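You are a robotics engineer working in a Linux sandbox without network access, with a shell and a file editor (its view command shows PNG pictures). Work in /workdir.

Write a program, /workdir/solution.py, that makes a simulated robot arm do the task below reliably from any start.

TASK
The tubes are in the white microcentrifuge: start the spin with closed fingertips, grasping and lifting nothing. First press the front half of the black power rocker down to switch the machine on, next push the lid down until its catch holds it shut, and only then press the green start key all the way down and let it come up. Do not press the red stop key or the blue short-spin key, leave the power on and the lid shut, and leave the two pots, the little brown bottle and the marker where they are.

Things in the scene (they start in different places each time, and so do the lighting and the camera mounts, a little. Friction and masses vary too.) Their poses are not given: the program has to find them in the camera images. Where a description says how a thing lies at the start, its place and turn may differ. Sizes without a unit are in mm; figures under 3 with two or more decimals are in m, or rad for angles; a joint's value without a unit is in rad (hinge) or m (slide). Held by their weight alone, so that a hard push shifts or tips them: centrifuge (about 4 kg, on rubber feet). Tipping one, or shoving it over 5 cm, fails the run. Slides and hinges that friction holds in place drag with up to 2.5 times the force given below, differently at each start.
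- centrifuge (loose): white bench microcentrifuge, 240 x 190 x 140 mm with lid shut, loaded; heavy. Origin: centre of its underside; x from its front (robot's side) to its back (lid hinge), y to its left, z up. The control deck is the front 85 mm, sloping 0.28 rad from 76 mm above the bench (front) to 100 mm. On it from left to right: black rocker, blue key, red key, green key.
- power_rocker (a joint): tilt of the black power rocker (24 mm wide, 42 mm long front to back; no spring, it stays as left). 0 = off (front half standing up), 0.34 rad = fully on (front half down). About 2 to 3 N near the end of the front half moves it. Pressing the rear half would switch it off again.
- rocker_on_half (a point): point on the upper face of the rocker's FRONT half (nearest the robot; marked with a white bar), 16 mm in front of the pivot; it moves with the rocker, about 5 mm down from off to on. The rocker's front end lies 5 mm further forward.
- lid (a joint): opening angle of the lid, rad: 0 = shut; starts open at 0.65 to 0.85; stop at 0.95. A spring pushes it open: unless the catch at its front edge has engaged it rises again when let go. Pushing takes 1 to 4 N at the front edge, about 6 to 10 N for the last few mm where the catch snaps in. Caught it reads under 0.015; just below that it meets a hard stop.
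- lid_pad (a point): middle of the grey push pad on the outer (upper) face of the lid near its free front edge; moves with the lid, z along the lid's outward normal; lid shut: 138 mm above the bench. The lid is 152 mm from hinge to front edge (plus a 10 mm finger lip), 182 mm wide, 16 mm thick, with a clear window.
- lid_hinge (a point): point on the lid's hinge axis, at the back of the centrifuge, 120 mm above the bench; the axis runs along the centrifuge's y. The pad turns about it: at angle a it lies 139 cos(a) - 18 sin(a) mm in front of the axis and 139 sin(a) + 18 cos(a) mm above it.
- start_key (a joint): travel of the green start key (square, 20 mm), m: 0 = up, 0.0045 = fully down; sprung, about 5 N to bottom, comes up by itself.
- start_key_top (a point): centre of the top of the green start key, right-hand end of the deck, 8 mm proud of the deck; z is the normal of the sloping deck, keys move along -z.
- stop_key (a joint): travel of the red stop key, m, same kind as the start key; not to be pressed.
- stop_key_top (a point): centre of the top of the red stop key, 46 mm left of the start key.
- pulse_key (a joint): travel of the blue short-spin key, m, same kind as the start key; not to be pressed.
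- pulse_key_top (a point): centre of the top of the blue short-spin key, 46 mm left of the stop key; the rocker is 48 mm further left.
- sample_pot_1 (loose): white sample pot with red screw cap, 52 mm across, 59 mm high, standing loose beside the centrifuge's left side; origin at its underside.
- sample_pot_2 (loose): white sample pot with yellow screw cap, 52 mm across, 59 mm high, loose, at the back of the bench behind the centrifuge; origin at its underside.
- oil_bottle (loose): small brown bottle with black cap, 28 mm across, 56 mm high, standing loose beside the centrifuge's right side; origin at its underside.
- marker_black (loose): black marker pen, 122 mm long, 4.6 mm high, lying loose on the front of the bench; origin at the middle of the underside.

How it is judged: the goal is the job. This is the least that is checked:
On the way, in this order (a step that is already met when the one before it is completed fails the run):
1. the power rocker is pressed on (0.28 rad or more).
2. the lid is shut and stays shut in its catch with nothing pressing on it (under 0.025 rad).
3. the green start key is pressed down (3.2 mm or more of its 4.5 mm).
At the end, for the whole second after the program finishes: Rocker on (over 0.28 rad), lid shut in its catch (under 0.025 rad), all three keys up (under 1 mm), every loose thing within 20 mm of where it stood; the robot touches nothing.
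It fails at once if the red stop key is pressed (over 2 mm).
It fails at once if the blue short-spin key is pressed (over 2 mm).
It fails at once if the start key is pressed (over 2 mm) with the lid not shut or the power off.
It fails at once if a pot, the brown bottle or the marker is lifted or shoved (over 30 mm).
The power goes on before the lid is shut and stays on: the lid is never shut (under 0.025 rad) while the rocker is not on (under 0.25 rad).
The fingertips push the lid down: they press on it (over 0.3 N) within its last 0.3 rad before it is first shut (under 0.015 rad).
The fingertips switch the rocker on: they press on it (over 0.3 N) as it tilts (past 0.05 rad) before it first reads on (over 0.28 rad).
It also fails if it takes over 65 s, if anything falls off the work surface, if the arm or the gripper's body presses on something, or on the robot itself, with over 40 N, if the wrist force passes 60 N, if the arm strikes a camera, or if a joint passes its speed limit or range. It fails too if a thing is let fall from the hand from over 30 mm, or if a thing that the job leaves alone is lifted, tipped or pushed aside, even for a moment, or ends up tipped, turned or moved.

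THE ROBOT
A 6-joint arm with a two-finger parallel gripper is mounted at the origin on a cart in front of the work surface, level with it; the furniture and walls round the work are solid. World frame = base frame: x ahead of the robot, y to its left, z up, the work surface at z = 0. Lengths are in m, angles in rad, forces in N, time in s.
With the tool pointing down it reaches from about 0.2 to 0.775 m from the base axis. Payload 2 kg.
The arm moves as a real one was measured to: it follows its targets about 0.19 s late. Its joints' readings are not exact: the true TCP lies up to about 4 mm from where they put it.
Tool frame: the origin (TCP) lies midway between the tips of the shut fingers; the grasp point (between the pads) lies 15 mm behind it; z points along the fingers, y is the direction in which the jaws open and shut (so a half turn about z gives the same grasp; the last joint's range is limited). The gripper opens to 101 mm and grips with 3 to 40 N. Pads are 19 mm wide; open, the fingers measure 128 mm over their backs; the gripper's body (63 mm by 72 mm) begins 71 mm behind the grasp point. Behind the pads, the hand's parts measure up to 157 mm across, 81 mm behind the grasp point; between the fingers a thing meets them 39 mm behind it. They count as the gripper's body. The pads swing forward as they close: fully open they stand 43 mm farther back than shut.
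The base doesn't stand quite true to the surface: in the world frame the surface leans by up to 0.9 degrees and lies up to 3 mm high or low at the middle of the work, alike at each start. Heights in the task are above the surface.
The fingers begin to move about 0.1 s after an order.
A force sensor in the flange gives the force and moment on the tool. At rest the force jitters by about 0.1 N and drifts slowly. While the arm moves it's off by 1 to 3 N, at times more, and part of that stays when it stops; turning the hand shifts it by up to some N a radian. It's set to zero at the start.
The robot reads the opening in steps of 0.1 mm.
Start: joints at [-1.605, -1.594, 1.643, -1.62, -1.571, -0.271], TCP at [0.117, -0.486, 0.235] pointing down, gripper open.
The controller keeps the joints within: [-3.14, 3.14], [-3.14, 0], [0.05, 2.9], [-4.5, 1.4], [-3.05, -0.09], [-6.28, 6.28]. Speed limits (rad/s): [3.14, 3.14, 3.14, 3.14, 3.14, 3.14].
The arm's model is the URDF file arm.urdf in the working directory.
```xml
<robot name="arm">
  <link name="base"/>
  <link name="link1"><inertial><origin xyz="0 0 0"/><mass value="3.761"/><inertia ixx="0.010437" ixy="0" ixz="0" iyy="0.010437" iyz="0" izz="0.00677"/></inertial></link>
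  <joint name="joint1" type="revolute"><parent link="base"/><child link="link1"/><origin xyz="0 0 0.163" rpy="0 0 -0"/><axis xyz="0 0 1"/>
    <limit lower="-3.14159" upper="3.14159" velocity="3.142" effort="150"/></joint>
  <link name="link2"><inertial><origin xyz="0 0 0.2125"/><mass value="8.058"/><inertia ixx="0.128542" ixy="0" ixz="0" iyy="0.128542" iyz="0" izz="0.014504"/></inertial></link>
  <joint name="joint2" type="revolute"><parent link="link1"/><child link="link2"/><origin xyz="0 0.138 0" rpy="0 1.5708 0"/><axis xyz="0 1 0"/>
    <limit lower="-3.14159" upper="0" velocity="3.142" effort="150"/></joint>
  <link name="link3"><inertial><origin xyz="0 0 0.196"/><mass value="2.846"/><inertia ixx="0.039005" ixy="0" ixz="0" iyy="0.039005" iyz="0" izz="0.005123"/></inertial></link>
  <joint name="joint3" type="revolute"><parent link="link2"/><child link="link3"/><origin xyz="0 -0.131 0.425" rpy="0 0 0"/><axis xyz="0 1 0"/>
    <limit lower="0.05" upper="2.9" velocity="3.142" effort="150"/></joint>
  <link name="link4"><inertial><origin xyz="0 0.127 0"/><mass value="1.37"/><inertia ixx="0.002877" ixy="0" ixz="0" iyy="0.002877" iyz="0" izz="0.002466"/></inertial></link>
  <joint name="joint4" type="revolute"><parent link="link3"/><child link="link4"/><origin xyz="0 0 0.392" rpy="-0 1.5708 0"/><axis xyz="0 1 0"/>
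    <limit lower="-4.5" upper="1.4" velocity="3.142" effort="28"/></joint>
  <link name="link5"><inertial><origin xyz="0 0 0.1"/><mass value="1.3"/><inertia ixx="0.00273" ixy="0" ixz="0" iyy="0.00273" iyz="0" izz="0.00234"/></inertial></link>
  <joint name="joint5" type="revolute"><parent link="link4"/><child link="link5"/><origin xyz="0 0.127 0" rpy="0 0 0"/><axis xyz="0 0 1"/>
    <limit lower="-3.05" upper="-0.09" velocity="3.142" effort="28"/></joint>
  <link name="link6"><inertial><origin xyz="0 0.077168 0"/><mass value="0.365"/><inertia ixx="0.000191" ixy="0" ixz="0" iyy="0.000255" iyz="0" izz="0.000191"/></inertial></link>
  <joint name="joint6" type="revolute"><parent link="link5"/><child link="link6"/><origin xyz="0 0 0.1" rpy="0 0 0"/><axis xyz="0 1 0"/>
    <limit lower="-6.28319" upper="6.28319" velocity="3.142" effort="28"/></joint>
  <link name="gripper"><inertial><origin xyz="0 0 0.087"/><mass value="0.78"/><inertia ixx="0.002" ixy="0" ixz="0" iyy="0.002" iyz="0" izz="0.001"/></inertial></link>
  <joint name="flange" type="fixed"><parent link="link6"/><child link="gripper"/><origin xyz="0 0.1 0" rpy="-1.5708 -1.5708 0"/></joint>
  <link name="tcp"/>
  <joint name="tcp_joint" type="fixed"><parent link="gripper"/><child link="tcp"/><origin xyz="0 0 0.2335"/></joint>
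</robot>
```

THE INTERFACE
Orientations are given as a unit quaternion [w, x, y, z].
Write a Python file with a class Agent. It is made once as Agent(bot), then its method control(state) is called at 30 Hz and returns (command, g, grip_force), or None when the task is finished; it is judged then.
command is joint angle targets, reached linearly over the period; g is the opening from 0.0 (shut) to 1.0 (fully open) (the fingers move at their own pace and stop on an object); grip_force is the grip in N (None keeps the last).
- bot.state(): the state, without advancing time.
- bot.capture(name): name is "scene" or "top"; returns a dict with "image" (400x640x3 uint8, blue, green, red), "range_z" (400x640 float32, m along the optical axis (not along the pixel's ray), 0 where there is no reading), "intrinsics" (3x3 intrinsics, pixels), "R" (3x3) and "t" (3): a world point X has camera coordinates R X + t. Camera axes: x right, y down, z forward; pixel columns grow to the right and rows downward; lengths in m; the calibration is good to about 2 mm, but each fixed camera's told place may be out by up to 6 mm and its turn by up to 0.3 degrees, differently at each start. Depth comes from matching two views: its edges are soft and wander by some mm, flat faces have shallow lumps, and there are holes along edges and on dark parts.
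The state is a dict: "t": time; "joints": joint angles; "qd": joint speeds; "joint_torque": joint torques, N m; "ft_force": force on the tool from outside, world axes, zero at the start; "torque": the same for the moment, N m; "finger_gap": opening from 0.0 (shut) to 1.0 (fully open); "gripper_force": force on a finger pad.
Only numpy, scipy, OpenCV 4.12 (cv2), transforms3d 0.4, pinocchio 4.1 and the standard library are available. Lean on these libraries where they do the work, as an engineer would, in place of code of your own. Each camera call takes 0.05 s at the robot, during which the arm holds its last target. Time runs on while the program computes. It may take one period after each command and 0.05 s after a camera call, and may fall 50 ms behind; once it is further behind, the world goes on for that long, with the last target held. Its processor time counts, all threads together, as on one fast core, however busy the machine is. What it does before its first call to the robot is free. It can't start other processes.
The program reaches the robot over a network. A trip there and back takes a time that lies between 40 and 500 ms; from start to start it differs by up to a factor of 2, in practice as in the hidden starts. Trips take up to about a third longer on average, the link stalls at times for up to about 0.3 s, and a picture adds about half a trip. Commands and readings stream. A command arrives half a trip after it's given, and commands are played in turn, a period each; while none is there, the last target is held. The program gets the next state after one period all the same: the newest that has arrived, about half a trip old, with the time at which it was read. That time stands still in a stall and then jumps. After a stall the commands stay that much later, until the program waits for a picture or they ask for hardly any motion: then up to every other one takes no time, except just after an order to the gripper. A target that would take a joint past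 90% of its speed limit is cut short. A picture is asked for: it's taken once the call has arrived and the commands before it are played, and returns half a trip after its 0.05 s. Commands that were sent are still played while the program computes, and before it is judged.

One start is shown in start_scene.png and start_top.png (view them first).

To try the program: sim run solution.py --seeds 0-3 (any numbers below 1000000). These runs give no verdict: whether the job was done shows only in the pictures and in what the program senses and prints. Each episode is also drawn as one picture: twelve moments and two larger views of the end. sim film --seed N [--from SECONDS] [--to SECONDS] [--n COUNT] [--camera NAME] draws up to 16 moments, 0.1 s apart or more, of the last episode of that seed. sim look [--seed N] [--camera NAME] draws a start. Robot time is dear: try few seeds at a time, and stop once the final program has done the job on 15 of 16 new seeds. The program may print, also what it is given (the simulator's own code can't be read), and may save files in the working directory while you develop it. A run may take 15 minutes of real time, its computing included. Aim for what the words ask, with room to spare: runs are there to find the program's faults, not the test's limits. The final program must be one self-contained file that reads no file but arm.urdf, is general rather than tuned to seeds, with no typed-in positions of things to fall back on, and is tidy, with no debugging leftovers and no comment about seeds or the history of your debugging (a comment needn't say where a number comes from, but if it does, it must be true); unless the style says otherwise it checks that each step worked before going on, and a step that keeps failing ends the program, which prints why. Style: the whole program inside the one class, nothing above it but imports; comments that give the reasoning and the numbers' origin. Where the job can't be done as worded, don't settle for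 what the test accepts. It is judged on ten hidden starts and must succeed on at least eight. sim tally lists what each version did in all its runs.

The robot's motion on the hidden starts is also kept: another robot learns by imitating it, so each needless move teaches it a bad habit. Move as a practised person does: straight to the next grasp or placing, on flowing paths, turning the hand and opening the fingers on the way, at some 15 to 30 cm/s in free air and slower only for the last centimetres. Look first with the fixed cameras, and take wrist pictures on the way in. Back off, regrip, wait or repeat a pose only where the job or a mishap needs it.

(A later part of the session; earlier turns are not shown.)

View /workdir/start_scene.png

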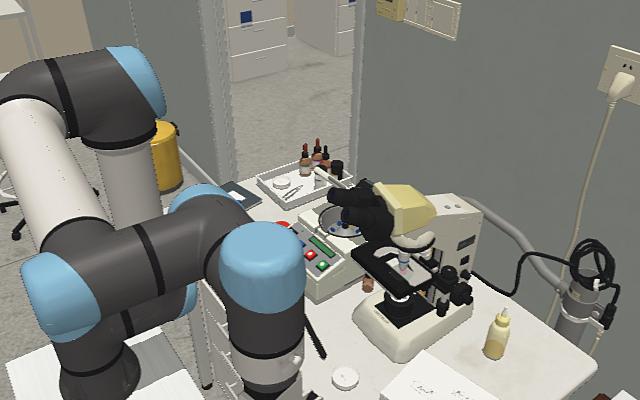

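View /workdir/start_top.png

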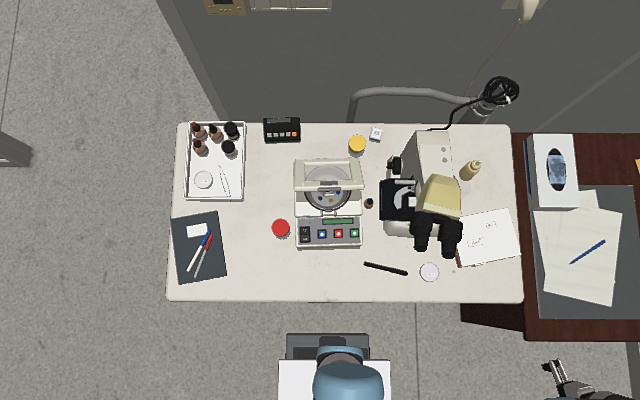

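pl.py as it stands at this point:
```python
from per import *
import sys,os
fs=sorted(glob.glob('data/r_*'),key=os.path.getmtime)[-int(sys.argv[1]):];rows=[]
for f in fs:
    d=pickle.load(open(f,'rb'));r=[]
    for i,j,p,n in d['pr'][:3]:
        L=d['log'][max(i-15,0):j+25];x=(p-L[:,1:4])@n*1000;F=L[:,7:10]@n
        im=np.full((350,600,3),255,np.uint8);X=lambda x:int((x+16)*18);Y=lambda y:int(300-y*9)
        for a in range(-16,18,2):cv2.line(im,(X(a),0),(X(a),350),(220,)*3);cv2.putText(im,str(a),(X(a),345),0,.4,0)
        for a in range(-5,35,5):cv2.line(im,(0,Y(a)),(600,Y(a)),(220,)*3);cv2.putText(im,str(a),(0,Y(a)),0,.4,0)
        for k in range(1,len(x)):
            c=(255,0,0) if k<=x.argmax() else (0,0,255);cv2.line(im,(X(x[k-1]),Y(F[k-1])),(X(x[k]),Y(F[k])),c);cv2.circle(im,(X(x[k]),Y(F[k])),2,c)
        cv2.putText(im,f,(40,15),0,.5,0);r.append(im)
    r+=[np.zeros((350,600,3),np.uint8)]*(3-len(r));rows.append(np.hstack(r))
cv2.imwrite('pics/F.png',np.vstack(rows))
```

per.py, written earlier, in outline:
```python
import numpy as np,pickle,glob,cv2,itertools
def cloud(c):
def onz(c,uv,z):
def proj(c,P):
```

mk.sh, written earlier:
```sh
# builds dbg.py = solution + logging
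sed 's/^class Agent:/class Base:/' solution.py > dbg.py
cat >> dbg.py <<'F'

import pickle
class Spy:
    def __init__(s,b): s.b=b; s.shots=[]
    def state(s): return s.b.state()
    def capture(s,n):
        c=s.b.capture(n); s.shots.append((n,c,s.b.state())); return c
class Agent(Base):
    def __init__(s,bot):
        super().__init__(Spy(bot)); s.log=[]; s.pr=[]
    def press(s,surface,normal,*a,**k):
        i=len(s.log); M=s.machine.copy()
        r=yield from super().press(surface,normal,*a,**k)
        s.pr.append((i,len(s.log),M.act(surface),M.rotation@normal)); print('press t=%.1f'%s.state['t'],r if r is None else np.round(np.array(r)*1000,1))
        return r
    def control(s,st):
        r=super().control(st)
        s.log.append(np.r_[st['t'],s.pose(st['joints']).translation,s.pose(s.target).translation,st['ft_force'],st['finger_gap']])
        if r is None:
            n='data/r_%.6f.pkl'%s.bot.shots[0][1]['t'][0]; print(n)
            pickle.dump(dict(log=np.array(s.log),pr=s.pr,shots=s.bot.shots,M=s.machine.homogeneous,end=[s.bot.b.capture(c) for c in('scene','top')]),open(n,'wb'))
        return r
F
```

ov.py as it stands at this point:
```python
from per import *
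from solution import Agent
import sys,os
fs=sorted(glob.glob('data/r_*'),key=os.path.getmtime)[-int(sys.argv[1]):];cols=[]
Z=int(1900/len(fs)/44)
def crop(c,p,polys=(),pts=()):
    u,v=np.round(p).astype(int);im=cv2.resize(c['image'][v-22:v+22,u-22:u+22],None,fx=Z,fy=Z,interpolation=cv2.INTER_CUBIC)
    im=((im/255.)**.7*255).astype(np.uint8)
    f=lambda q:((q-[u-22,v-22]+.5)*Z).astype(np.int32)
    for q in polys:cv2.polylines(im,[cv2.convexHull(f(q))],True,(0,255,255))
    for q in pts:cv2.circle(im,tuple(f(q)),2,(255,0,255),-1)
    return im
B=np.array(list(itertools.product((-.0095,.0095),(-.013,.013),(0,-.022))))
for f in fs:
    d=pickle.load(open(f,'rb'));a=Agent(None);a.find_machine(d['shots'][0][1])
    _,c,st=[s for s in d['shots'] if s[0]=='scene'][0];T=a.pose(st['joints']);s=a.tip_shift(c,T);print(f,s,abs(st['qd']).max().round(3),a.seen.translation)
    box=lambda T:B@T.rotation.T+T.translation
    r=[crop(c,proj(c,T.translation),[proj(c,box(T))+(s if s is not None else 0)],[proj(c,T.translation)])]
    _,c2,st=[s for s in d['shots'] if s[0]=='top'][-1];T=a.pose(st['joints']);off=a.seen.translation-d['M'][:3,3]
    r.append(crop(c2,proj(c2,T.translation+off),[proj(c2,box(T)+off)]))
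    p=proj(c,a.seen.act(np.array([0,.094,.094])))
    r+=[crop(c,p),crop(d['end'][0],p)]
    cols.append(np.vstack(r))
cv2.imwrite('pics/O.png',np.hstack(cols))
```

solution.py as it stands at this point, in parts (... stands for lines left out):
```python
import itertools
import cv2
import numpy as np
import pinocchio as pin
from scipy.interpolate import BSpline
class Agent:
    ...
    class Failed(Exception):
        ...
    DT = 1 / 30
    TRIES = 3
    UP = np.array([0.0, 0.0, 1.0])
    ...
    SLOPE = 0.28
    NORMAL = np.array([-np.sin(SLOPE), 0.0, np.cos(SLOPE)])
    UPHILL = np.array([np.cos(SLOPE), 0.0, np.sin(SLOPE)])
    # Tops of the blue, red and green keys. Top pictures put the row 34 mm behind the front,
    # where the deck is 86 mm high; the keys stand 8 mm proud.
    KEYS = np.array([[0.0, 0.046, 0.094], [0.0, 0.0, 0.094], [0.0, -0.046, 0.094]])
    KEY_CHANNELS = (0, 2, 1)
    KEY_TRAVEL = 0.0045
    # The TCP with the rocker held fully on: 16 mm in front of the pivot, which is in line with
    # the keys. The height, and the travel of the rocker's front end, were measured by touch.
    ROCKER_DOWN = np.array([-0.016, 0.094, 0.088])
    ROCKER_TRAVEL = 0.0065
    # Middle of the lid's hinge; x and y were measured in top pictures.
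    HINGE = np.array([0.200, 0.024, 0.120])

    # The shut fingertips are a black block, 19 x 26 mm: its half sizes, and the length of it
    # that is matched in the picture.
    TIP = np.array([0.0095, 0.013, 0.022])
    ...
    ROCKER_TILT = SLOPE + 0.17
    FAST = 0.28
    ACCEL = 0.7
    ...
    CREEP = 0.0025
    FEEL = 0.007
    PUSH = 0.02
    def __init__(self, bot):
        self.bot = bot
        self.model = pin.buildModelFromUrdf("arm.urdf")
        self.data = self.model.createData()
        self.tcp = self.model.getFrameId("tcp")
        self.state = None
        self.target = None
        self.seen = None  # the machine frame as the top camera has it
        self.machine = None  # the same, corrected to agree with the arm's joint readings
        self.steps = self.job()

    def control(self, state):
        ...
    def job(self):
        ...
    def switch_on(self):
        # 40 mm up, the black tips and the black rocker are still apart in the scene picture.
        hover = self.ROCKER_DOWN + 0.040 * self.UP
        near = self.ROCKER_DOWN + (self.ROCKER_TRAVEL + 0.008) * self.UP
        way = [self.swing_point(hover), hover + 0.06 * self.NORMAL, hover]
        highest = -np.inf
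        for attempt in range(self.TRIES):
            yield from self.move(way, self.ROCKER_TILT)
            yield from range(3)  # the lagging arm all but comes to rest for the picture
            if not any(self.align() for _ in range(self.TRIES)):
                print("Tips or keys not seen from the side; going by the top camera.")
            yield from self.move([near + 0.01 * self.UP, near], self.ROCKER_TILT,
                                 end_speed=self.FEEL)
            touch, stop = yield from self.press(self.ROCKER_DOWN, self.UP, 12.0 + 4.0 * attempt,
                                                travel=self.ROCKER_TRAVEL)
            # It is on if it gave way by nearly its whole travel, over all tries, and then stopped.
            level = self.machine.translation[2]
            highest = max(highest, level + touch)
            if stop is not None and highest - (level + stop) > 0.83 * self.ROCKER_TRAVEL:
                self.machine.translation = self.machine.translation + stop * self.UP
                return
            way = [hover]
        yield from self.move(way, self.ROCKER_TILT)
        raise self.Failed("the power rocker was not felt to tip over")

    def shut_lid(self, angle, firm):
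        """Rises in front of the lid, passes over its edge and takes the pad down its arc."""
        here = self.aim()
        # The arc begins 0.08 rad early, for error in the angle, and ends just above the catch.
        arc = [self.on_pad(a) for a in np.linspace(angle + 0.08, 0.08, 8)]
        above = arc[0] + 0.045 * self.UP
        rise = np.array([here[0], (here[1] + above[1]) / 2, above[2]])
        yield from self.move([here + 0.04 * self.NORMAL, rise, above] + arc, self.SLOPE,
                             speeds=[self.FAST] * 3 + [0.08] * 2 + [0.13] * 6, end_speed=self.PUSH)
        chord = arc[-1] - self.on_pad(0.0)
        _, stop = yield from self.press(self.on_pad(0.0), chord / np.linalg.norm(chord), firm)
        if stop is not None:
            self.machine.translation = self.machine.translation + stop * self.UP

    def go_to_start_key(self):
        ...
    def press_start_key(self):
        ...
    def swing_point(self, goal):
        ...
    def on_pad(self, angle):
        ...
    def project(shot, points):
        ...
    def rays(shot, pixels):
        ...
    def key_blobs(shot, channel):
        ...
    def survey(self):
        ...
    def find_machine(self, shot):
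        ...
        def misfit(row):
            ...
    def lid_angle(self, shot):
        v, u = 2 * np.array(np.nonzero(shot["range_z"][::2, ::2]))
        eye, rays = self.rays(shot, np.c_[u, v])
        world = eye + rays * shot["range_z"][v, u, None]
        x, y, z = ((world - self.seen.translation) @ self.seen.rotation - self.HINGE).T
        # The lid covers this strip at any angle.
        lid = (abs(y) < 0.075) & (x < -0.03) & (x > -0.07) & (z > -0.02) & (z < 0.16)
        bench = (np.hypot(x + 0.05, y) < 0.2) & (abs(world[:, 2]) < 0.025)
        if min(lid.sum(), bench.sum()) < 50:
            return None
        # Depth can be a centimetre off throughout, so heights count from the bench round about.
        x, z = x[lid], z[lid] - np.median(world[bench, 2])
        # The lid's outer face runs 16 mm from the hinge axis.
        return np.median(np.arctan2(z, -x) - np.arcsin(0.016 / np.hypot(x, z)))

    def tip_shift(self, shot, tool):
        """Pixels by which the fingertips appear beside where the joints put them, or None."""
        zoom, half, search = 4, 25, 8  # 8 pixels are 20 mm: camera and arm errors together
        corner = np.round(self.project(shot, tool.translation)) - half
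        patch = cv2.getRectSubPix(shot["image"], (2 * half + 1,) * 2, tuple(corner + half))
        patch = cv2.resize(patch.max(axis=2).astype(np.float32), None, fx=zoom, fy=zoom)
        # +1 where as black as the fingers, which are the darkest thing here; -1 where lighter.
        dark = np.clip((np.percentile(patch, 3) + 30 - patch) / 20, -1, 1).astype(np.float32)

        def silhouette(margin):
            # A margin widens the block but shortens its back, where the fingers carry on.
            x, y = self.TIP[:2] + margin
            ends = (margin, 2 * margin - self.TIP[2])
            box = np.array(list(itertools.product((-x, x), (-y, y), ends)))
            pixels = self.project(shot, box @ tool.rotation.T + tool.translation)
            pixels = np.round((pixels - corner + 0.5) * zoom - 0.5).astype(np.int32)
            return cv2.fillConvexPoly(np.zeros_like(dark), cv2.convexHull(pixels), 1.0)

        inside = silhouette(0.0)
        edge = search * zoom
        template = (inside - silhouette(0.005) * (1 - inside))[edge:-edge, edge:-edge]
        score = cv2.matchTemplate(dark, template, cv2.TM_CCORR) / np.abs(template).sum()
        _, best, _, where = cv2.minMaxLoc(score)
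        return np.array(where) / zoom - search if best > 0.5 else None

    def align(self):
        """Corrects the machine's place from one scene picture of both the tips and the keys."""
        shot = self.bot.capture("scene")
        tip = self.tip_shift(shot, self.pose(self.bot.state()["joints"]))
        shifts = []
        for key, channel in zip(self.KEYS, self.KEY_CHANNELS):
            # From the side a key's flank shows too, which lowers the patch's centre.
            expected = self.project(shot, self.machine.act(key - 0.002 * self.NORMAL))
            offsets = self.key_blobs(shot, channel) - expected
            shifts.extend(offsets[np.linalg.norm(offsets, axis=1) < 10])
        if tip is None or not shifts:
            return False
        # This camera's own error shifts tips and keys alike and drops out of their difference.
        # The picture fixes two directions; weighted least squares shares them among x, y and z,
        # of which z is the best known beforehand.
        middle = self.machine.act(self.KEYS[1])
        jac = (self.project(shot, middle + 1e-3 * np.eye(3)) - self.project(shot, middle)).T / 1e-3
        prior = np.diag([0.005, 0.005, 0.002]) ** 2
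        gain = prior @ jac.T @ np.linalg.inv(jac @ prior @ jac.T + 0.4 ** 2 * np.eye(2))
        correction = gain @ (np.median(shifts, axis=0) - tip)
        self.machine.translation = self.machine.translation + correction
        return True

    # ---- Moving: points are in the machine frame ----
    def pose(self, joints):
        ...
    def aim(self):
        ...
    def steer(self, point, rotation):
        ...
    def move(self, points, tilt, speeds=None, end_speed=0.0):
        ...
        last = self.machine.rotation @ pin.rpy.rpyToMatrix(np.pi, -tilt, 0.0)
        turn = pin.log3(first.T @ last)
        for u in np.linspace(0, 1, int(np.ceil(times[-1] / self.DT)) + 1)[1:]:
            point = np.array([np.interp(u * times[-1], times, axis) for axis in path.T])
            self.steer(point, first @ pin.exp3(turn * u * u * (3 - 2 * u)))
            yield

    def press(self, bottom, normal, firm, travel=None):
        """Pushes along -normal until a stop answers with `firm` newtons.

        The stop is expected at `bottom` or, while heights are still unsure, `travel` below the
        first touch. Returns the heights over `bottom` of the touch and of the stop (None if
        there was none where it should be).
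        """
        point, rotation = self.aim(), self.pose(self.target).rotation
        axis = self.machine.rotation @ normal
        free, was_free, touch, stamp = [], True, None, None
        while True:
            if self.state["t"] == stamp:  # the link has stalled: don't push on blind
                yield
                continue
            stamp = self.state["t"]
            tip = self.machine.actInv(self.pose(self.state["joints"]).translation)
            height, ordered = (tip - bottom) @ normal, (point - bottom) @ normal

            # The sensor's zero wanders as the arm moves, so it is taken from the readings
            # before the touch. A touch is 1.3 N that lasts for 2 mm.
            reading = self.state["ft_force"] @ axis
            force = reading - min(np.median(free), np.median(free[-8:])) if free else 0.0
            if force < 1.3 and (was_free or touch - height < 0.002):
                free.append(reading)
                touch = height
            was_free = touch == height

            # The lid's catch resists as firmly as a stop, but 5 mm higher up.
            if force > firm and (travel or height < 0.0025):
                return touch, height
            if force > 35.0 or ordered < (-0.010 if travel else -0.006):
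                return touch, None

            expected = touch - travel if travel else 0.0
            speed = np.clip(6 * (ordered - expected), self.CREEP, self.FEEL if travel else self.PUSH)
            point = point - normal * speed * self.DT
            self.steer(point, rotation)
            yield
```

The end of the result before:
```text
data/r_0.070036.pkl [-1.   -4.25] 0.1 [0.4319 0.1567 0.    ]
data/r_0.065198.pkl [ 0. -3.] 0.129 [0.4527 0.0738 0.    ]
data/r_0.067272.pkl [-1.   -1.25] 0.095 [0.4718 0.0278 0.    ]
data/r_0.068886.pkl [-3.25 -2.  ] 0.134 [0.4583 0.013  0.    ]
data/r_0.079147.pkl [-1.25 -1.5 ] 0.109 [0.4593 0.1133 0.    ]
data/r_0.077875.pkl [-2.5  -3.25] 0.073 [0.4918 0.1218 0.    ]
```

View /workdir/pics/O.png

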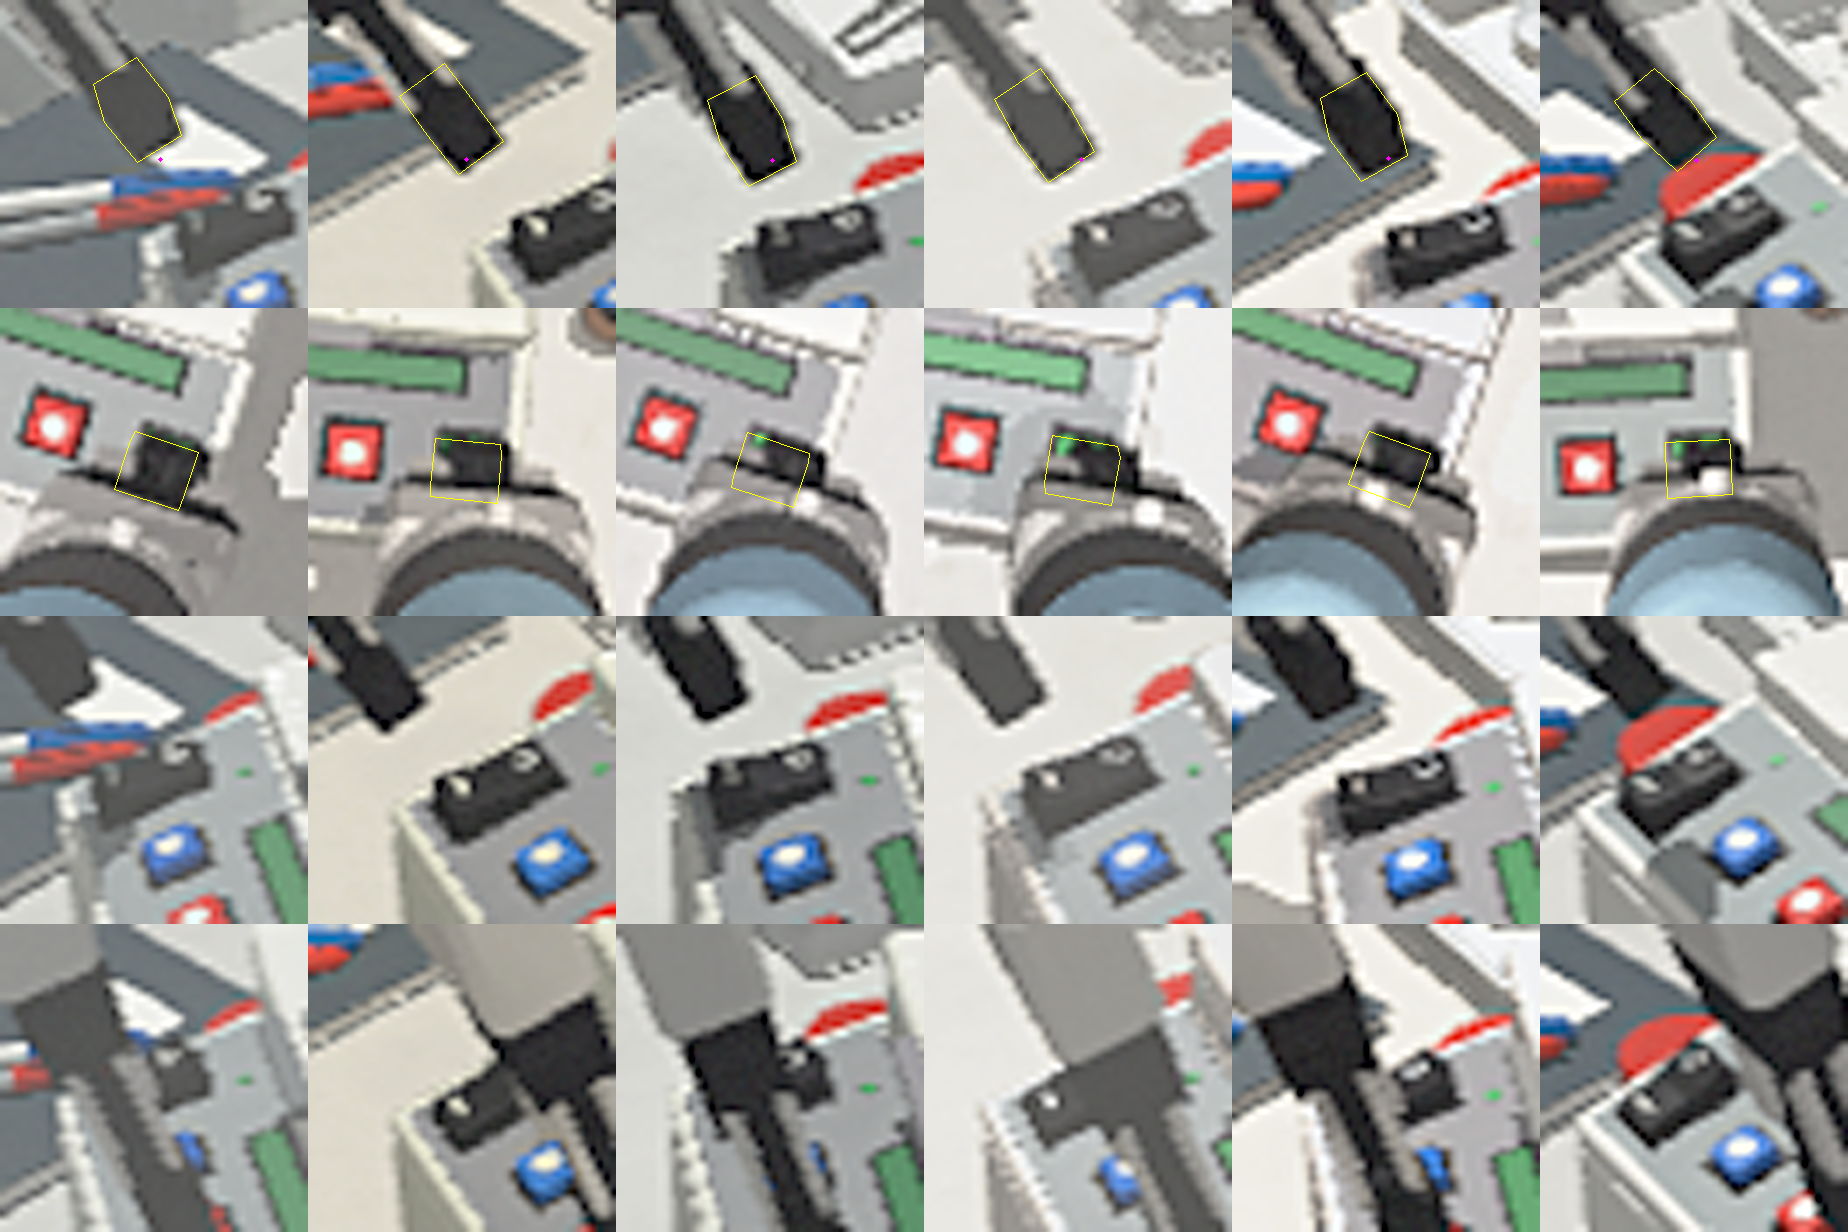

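```bash
cd /workdir; python3 - <<'E'
s=open('solution.py').read()
def R(a,b):
    global s
    assert s.count(a)==1,a
    s=s.replace(a,b)
R("0.094, 0.088])\n    ROCKER_TRAVEL = 0.0065","0.094, 0.087])\n    ROCKER_TRAVEL = 0.007")
R("yield from range(3)  # the lagging arm all but comes to rest for the picture","yield from range(6)  # 0.2 s for the lagging arm to arrive before the picture")
R("0.005, 0.005, 0.002]","0.005, 0.005, 0.003]")
R("(self.ROCKER_TRAVEL + 0.008)","(self.ROCKER_TRAVEL + 0.006)")
R("""        self.steps = self.job()
""","""        self.unsure = self.UP  # the direction that pictures leave open, per metre of height
        self.steps = self.job()
""")
R("""self.machine.translation + stop * self.UP
                return""","""self.machine.translation + stop * self.unsure
                return""")
R("""+ correction
""","""+ correction
        sight = middle + shot["R"].T @ shot["t"]
        self.unsure = sight / sight[2]
""")
R("""        chord = arc[-1] - self.on_pad(0.0)
        _, stop = yield from self.press(self.on_pad(0.0), chord / np.linalg.norm(chord), firm)
        if stop is not None:
            self.machine.translation = self.machine.translation + stop * self.UP
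""","""        bottom = self.on_pad(-0.01)  # the stop lies just past shut
        chord = arc[-1] - bottom
        yield from self.press(bottom, chord / np.linalg.norm(chord), firm, catch=True)
""")
R("firm, travel=None):","firm, travel=None, catch=False):")
R("""        first touch. Returns the heights over `bottom` of the touch and of the stop (None if
        there was none where it should be).""","""        first touch; `catch` says that the lid's catch comes first. Returns the heights over
        `bottom` of the touch and of the stop (None if there was none where it should be).""")
R("free, was_free, touch, stamp = [], True, None, None","free, was_free, touch, stamp, held = [], True, None, None, 0")
R("""            # The lid's catch resists as firmly as a stop, but 5 mm higher up.
            if force > firm and (travel or height < 0.0025):
""","""            # The catch resists as firmly as a stop, but 6 mm higher up, and jolts as it snaps.
            held = held + 1 if force > firm and not (catch and height > 0.003) else 0
            if held >= (3 if catch else 1):
""")
R("""            expected = touch - travel if travel else 0.0
            speed = np.clip(6 * (ordered - expected), self.CREEP, self.FEEL if travel else self.PUSH)
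""","""            # Brake so that the last half millimetre before the expected stop is crept.
            to_go = ordered - (touch - travel if travel else 0.0) - 0.0005
            speed = min(self.CREEP + 6 * max(to_go, 0.0), self.FEEL if travel else self.PUSH)
""")
R("""        # The lid's outer face runs 16 mm from the hinge axis.
        return np.median(np.arctan2(z, -x) - np.arcsin(0.016 /""","""        # The strip is mostly window, which depth pictures put 12 mm off the hinge axis.
        return np.median(np.arctan2(z, -x) - np.arcsin(0.012 /""")
R("(np.percentile(patch, 3) + 30 - patch) / 20","(np.percentile(patch, 4) + 25 - patch) / 15")
open('solution.py','w').write(s)
E
sed 's/        return np.array(where) \/ zoom/        print(round(best,2));return np.array(where) \/ zoom/' solution.py > s2.py; sed 's/from solution/from s2/' ov.py > ov2.py; python3 ov2.py 6
sh mk.sh && sim run dbg.py --seeds 6-9; python3 pl.py 4; python3 ov2.py 4
```

View /workdir/pics/F.png

View /workdir/pics/O.png

```text
0.85
data/r_0.070036.pkl [-1.   -4.25] 0.1 [0.4319 0.1567 0.    ]
0.8
data/r_0.065198.pkl [ 0.   -3.25] 0.129 [0.4527 0.0738 0.    ]
0.8
data/r_0.067272.pkl [-1.25 -1.25] 0.095 [0.4718 0.0278 0.    ]
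0.83
data/r_0.068886.pkl [-3.25 -2.  ] 0.134 [0.4583 0.013  0.    ]
0.85
data/r_0.079147.pkl [-1.25 -1.5 ] 0.109 [0.4593 0.1133 0.    ]
0.8
data/r_0.077875.pkl [-2.5 -3.5] 0.073 [0.4918 0.1218 0.    ]
seed 6: ran (16.28 s)
  peaks (forces smoothed over 0.04 s; joint_speed as a share of its limit): {'wrist_N': 23.38, 'joint_speed': 0.4}
  printed:
    lid 0.8584871990615446
    align True [-3.3 -5.3 -2.6]
    press t=6.9 [ 6.5 -1. ]
    press t=11.6 [ 9.7 -0.2]
    lid 0.008889289733559402
    press t=13.9 [5.  0.5]
    Done: power on, lid caught, start key pressed and released.
    data/r_0.036530.pkl
seed 7: ran (16.67 s)
  peaks (forces smoothed over 0.04 s; joint_speed as a share of its limit): {'wrist_N': 20.1, 'joint_speed': 0.4}
  printed:
    lid 0.6983923213715286
    align True [-3.7 -6.4 -3.5]
    press t=7.0 [7.5 0.1]
    press t=11.7 [ 9.  -0.9]
    lid -0.02692509027848297
    press t=14.3 [ 4.7 -0.2]
    Done: power on, lid caught, start key pressed and released.
    data/r_0.042471.pkl
seed 8: ran (15.87 s)
  peaks (forces smoothed over 0.04 s; joint_speed as a share of its limit): {'wrist_N': 23.84, 'joint_speed': 0.32}
  printed:
    lid 0.848476675117435
    align True [-2.5 -5.2 -2.5]
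    press t=6.9 [ 6.  -1.5]
    press t=11.3 [10.8  0.5]
    lid 0.0555981856682736
    press t=13.7 [5.5 0.5]
    Done: power on, lid caught, start key pressed and released.
    data/r_0.109453.pkl
seed 9: ran (16.41 s)
  peaks (forces smoothed over 0.04 s; joint_speed as a share of its limit): {'wrist_N': 24.04, 'joint_speed': 0.38}
  printed:
    lid 0.7938318721566278
    align True [-8.1 -7.4 -4.8]
    press t=6.5 [8.9 1.5]
    press t=11.3 [ 8.9 -1. ]
    lid -0.004689954311832695
    press t=14.1 [ 4.4 -0.8]
    Done: power on, lid caught, start key pressed and released.
    data/r_0.026955.pkl
seed 6 drawn, picture: /workdir/pics/film_19_6.png
seed 7 drawn, picture: /workdir/pics/film_19_7.png
seed 8 drawn, picture: /workdir/pics/film_19_8.png
seed 9 drawn, picture: /workdir/pics/film_19_9.png
4 run
0.89
data/r_0.042471.pkl [-1.25 -1.5 ] 0.074 [0.4549 0.1359 0.    ]
0.81
data/r_0.036530.pkl [-1. -4.] 0.102 [0.4351 0.0769 0.    ]
0.7
data/r_0.109453.pkl [ 1.75 -3.  ] 0.116 [0.4949 0.0369 0.    ]
0.78
data/r_0.026955.pkl [-2.5  -4.25] 0.049 [0.47   0.1057 0.    ]
```

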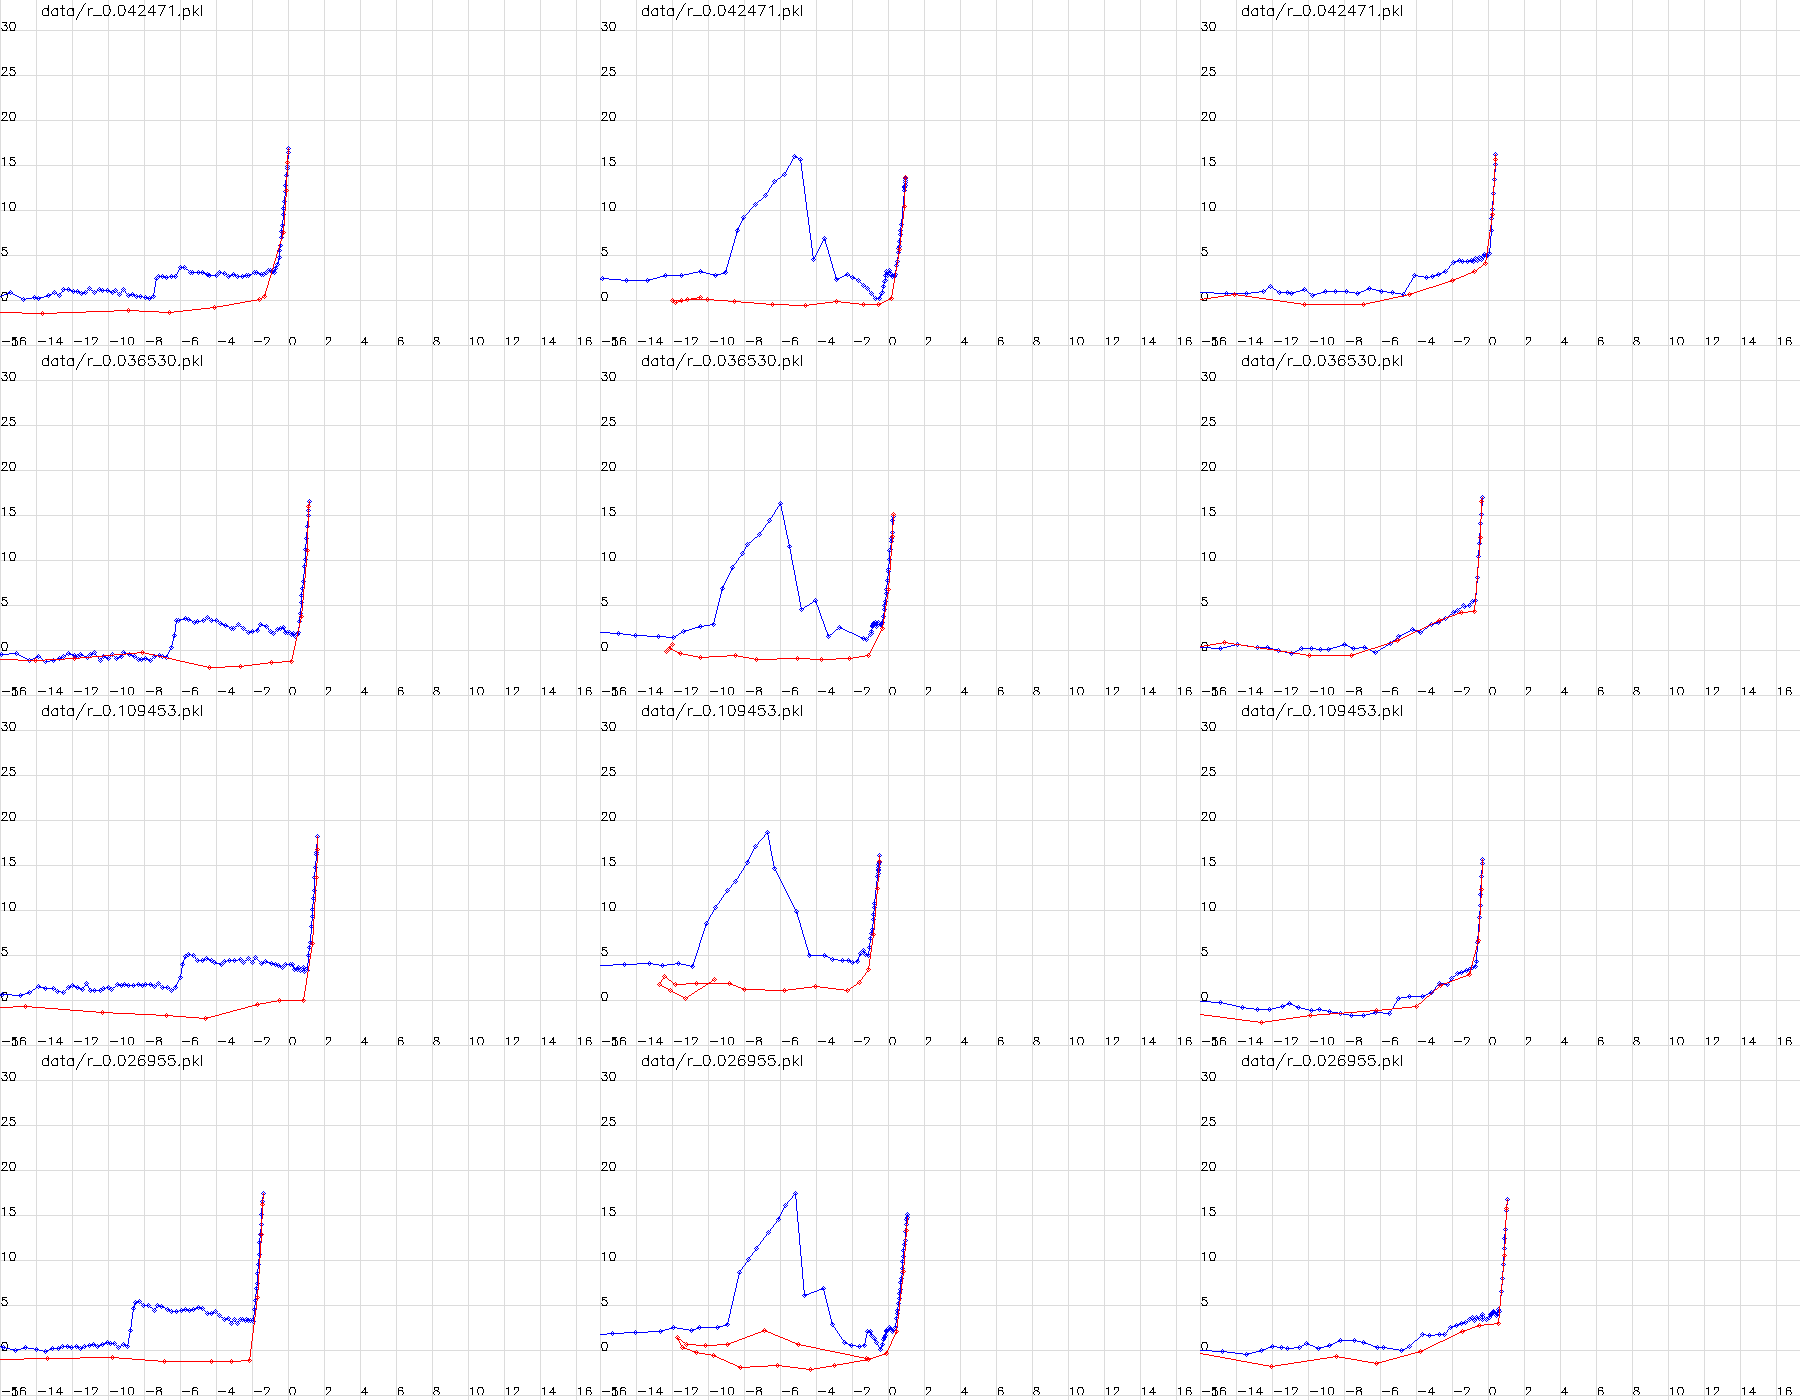

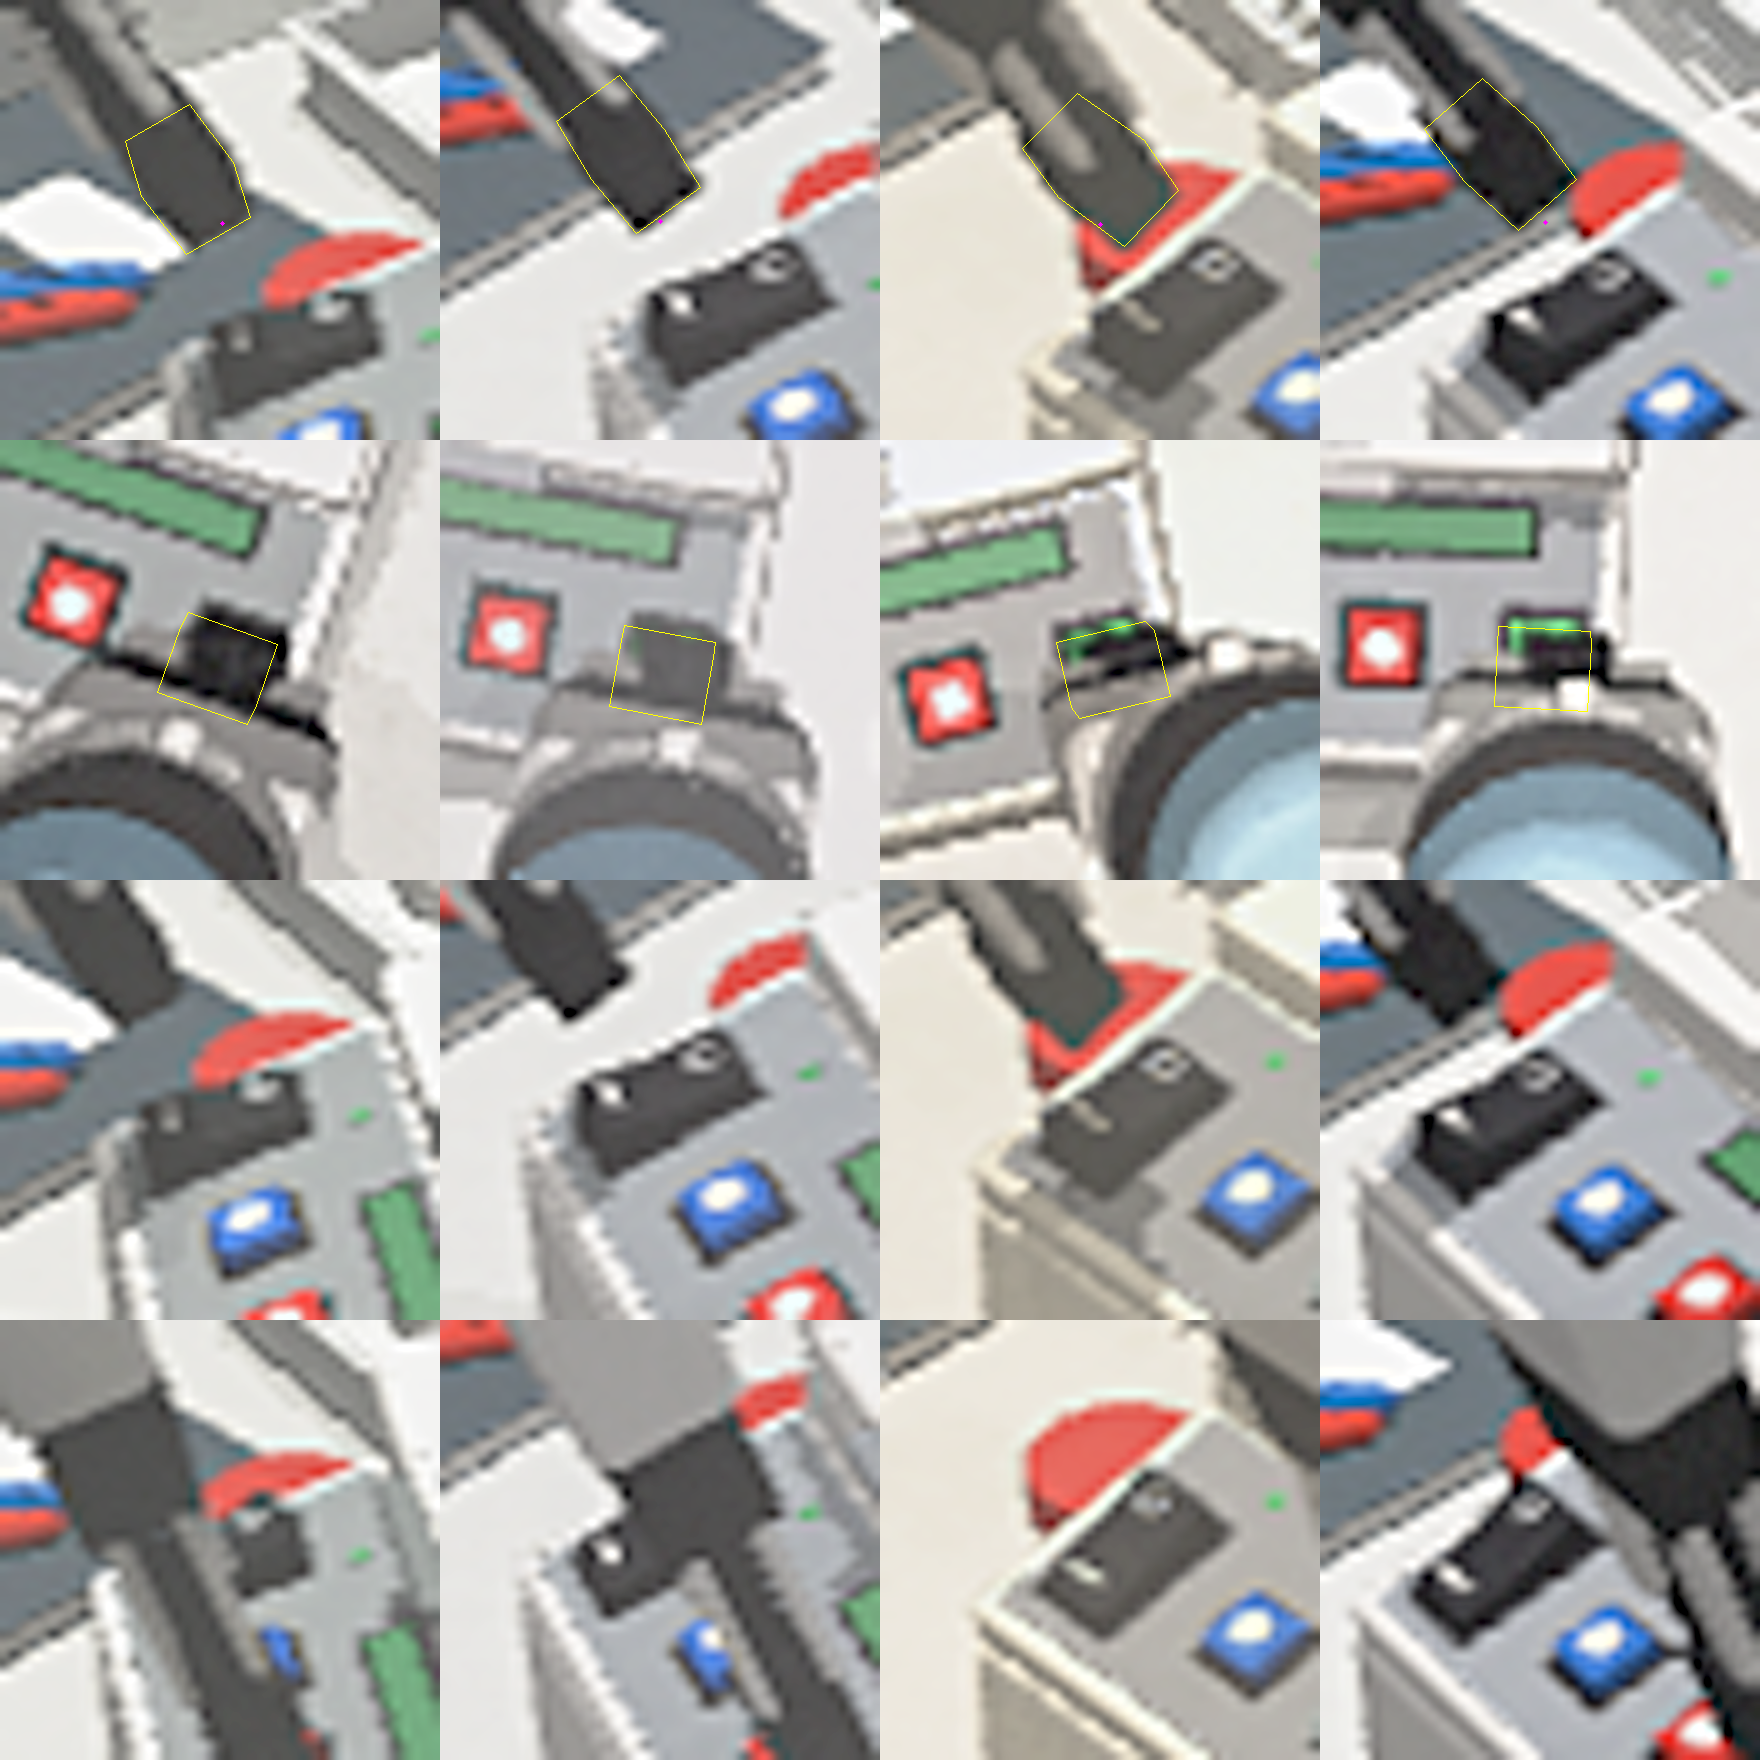

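```bash
cd /workdir; cat > cl.py <<'E'
from per import *
from solution import Agent
import pinocchio as pin
from scipy.spatial import cKDTree
PP=[]
for f in sorted(glob.glob('data/r_*')):
    d=pickle.load(open(f,'rb'));c=d['shots'][0][1];a=Agent(None);a.find_machine(c)
    P=cloud(c)[c['range_z']>0];Q=P[(P[:,2]>.26)&(P[:,0]>.3)&(P[:,0]<.8)&(P[:,1]<-.1)&(P[:,1]>-.5)];PP.append(Q)
    _,s,st=[s for s in d['shots'] if s[0]=='scene'][0];o=[]
    for k,ch in zip(a.KEYS,a.KEY_CHANNELS):
        b=a.key_blobs(s,ch);b=b[np.linalg.norm(b-proj(s,a.seen.act(k)),axis=1)<10]
        if len(b):
            u,v=np.round(b[0]).astype(int);V,U=np.mgrid[v-3:v+3,u-3:u+4];w=s['image'][V,U].min(-1).astype(float);w=np.clip(w-(w.max()+w.min())/2,0,None)*(np.hypot(U-b[0,0],V-b[0,1]+.8)<3)
            o.append([(w*U).sum()/w.sum(),(w*V).sum()/w.sum()]-b[0])
    v=(a.pose(st['joints']+st['qd']*.01).translation-a.pose(st['joints']).translation)*1e5
    print(a.seen.act(np.array([.086,.024,0]))[:2],pin.log3(a.seen.rotation)[2].round(2),'mic',Q[:,0].min().round(3),Q[:,1].max().round(3),'dot',len(o),np.mean(o,0).round(2),'v',v.round())
tree=cKDTree(np.vstack(PP))
def clear(a):
    T=a.pose(a.target);J=a.data.oMi;z=T.rotation[:,2];y=T.rotation[:,1];p=T.translation
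    caps={'finger':(p,p-.08*z,.025),'hand':(p-.11*z+.03*y,p-.11*z-.03*y,.035),'body':(p-.1*z,p-.35*z,.045),
     'w2':(J[6].translation,J[5].act(np.array([0,0,-.02])),.045),'w1':(J[5].translation,J[4].act(np.array([0,-.03,0])),.05),'fore':(J[3].translation,J[4].translation,.045)}
    return min((tree.query(np.linspace(u,v,10))[0].min()-r,n) for n,(u,v,r) in caps.items())
for cx,cy,yaw in itertools.product((.52,.59),(0.01,.16),(-.42,0,.25,.42)):
    a=Agent(None);R=pin.exp3(a.UP*yaw);a.machine=pin.SE3(R,np.array([cx,cy,0])-R@[.086,.024,0]);a.target=np.array([-1.605,-1.594,1.643,-1.62,-1.571,-0.271])
    a.align=lambda:True
    def press(b,n,*k,**kw):
        a.steer(b,a.pose(a.target).rotation);yield
        return .007,0
    a.press=press;r=[]
    for g in (a.switch_on(),a.shut_lid(.85,9),a.go_to_start_key(),a.press_start_key()):
        m=min(clear(a) for i,_ in enumerate(g) if i%2==0);r.append('%d %s'%(m[0]*1000,m[1]))
    print(cx,cy,yaw,r)
E
python3 cl.py
```

View /workdir/pics/film_19_8.png

```text
[0.5554 0.132 ] 0.03 mic 0.425 -0.157 dot 3 [-0.5 -1.1] v [  5.   7. -10.]
[0.5239 0.0868] -0.16 mic 0.416 -0.158 dot 3 [-0.59 -1.11] v [ 11.  13. -20.]
[0.5439 0.1286] -0.35 mic 0.418 -0.16 dot 3 [-0.44 -1.15] v [ 11.  11. -18.]
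[0.5408 0.0883] -0.11 mic 0.414 -0.153 dot 3 [-0.52 -1.32] v [ 13.  16. -25.]
[0.5609 0.0224] -0.33 mic 0.417 -0.162 dot 3 [-0.45 -1.12] v [ 14.   9. -20.]
[0.5474 0.0195] -0.2 mic 0.411 -0.156 dot 3 [-0.52 -1.05] v [ 16.  14. -26.]
[0.5211 0.1529] -0.31 mic 0.417 -0.159 dot 3 [-0.44 -1.13] v [ 12.  17. -25.]
[0.5772 0.1478] 0.02 mic 0.419 -0.157 dot 3 [-0.54 -1.04] v [ 10.  10. -15.]
[0.548  0.1031] -0.39 mic 0.416 -0.156 dot 3 [-0.5  -1.08] v [ 17.  15. -28.]
[0.5768 0.0725] 0.14 mic 0.416 -0.163 dot 3 [-0.41 -0.91] v [ 14.  14. -21.]
0.52 0.01 -0.42 ['120 hand', '97 hand', '113 w1', '139 hand']
0.52 0.01 0 ['134 body', '101 hand', '75 body', '75 body']
0.52 0.01 0.25 ['134 body', '98 hand', '32 body', '32 body']
0.52 0.01 0.42 ['122 hand', '84 body', '3 body', '3 body']
0.52 0.16 -0.42 ['129 hand', '163 w1', '163 w1', '191 w1']
0.52 0.16 0 ['143 hand', '144 w1', '144 w1', '178 w1']
0.52 0.16 0.25 ['148 body', '132 w1', '132 w1', '160 w1']
0.52 0.16 0.42 ['148 body', '124 w1', '124 w1', '141 w1']
0.59 0.01 -0.42 ['99 hand', '57 w1', '57 w1', '114 hand']
0.59 0.01 0 ['105 body', '56 w1', '51 body', '48 hand']
0.59 0.01 0.25 ['98 hand', '54 w1', '11 body', '11 body']
0.59 0.01 0.42 ['85 hand', '50 w1', '-10 body', '-10 body']
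0.59 0.16 -0.42 ['113 hand', '148 w1', '148 w1', '147 w1']
0.59 0.16 0 ['126 hand', '116 w1', '116 w1', '114 w1']
0.59 0.16 0.25 ['126 body', '98 w1', '93 w1', '90 w1']
0.59 0.16 0.42 ['124 body', '86 w1', '72 w1', '68 w1']
```

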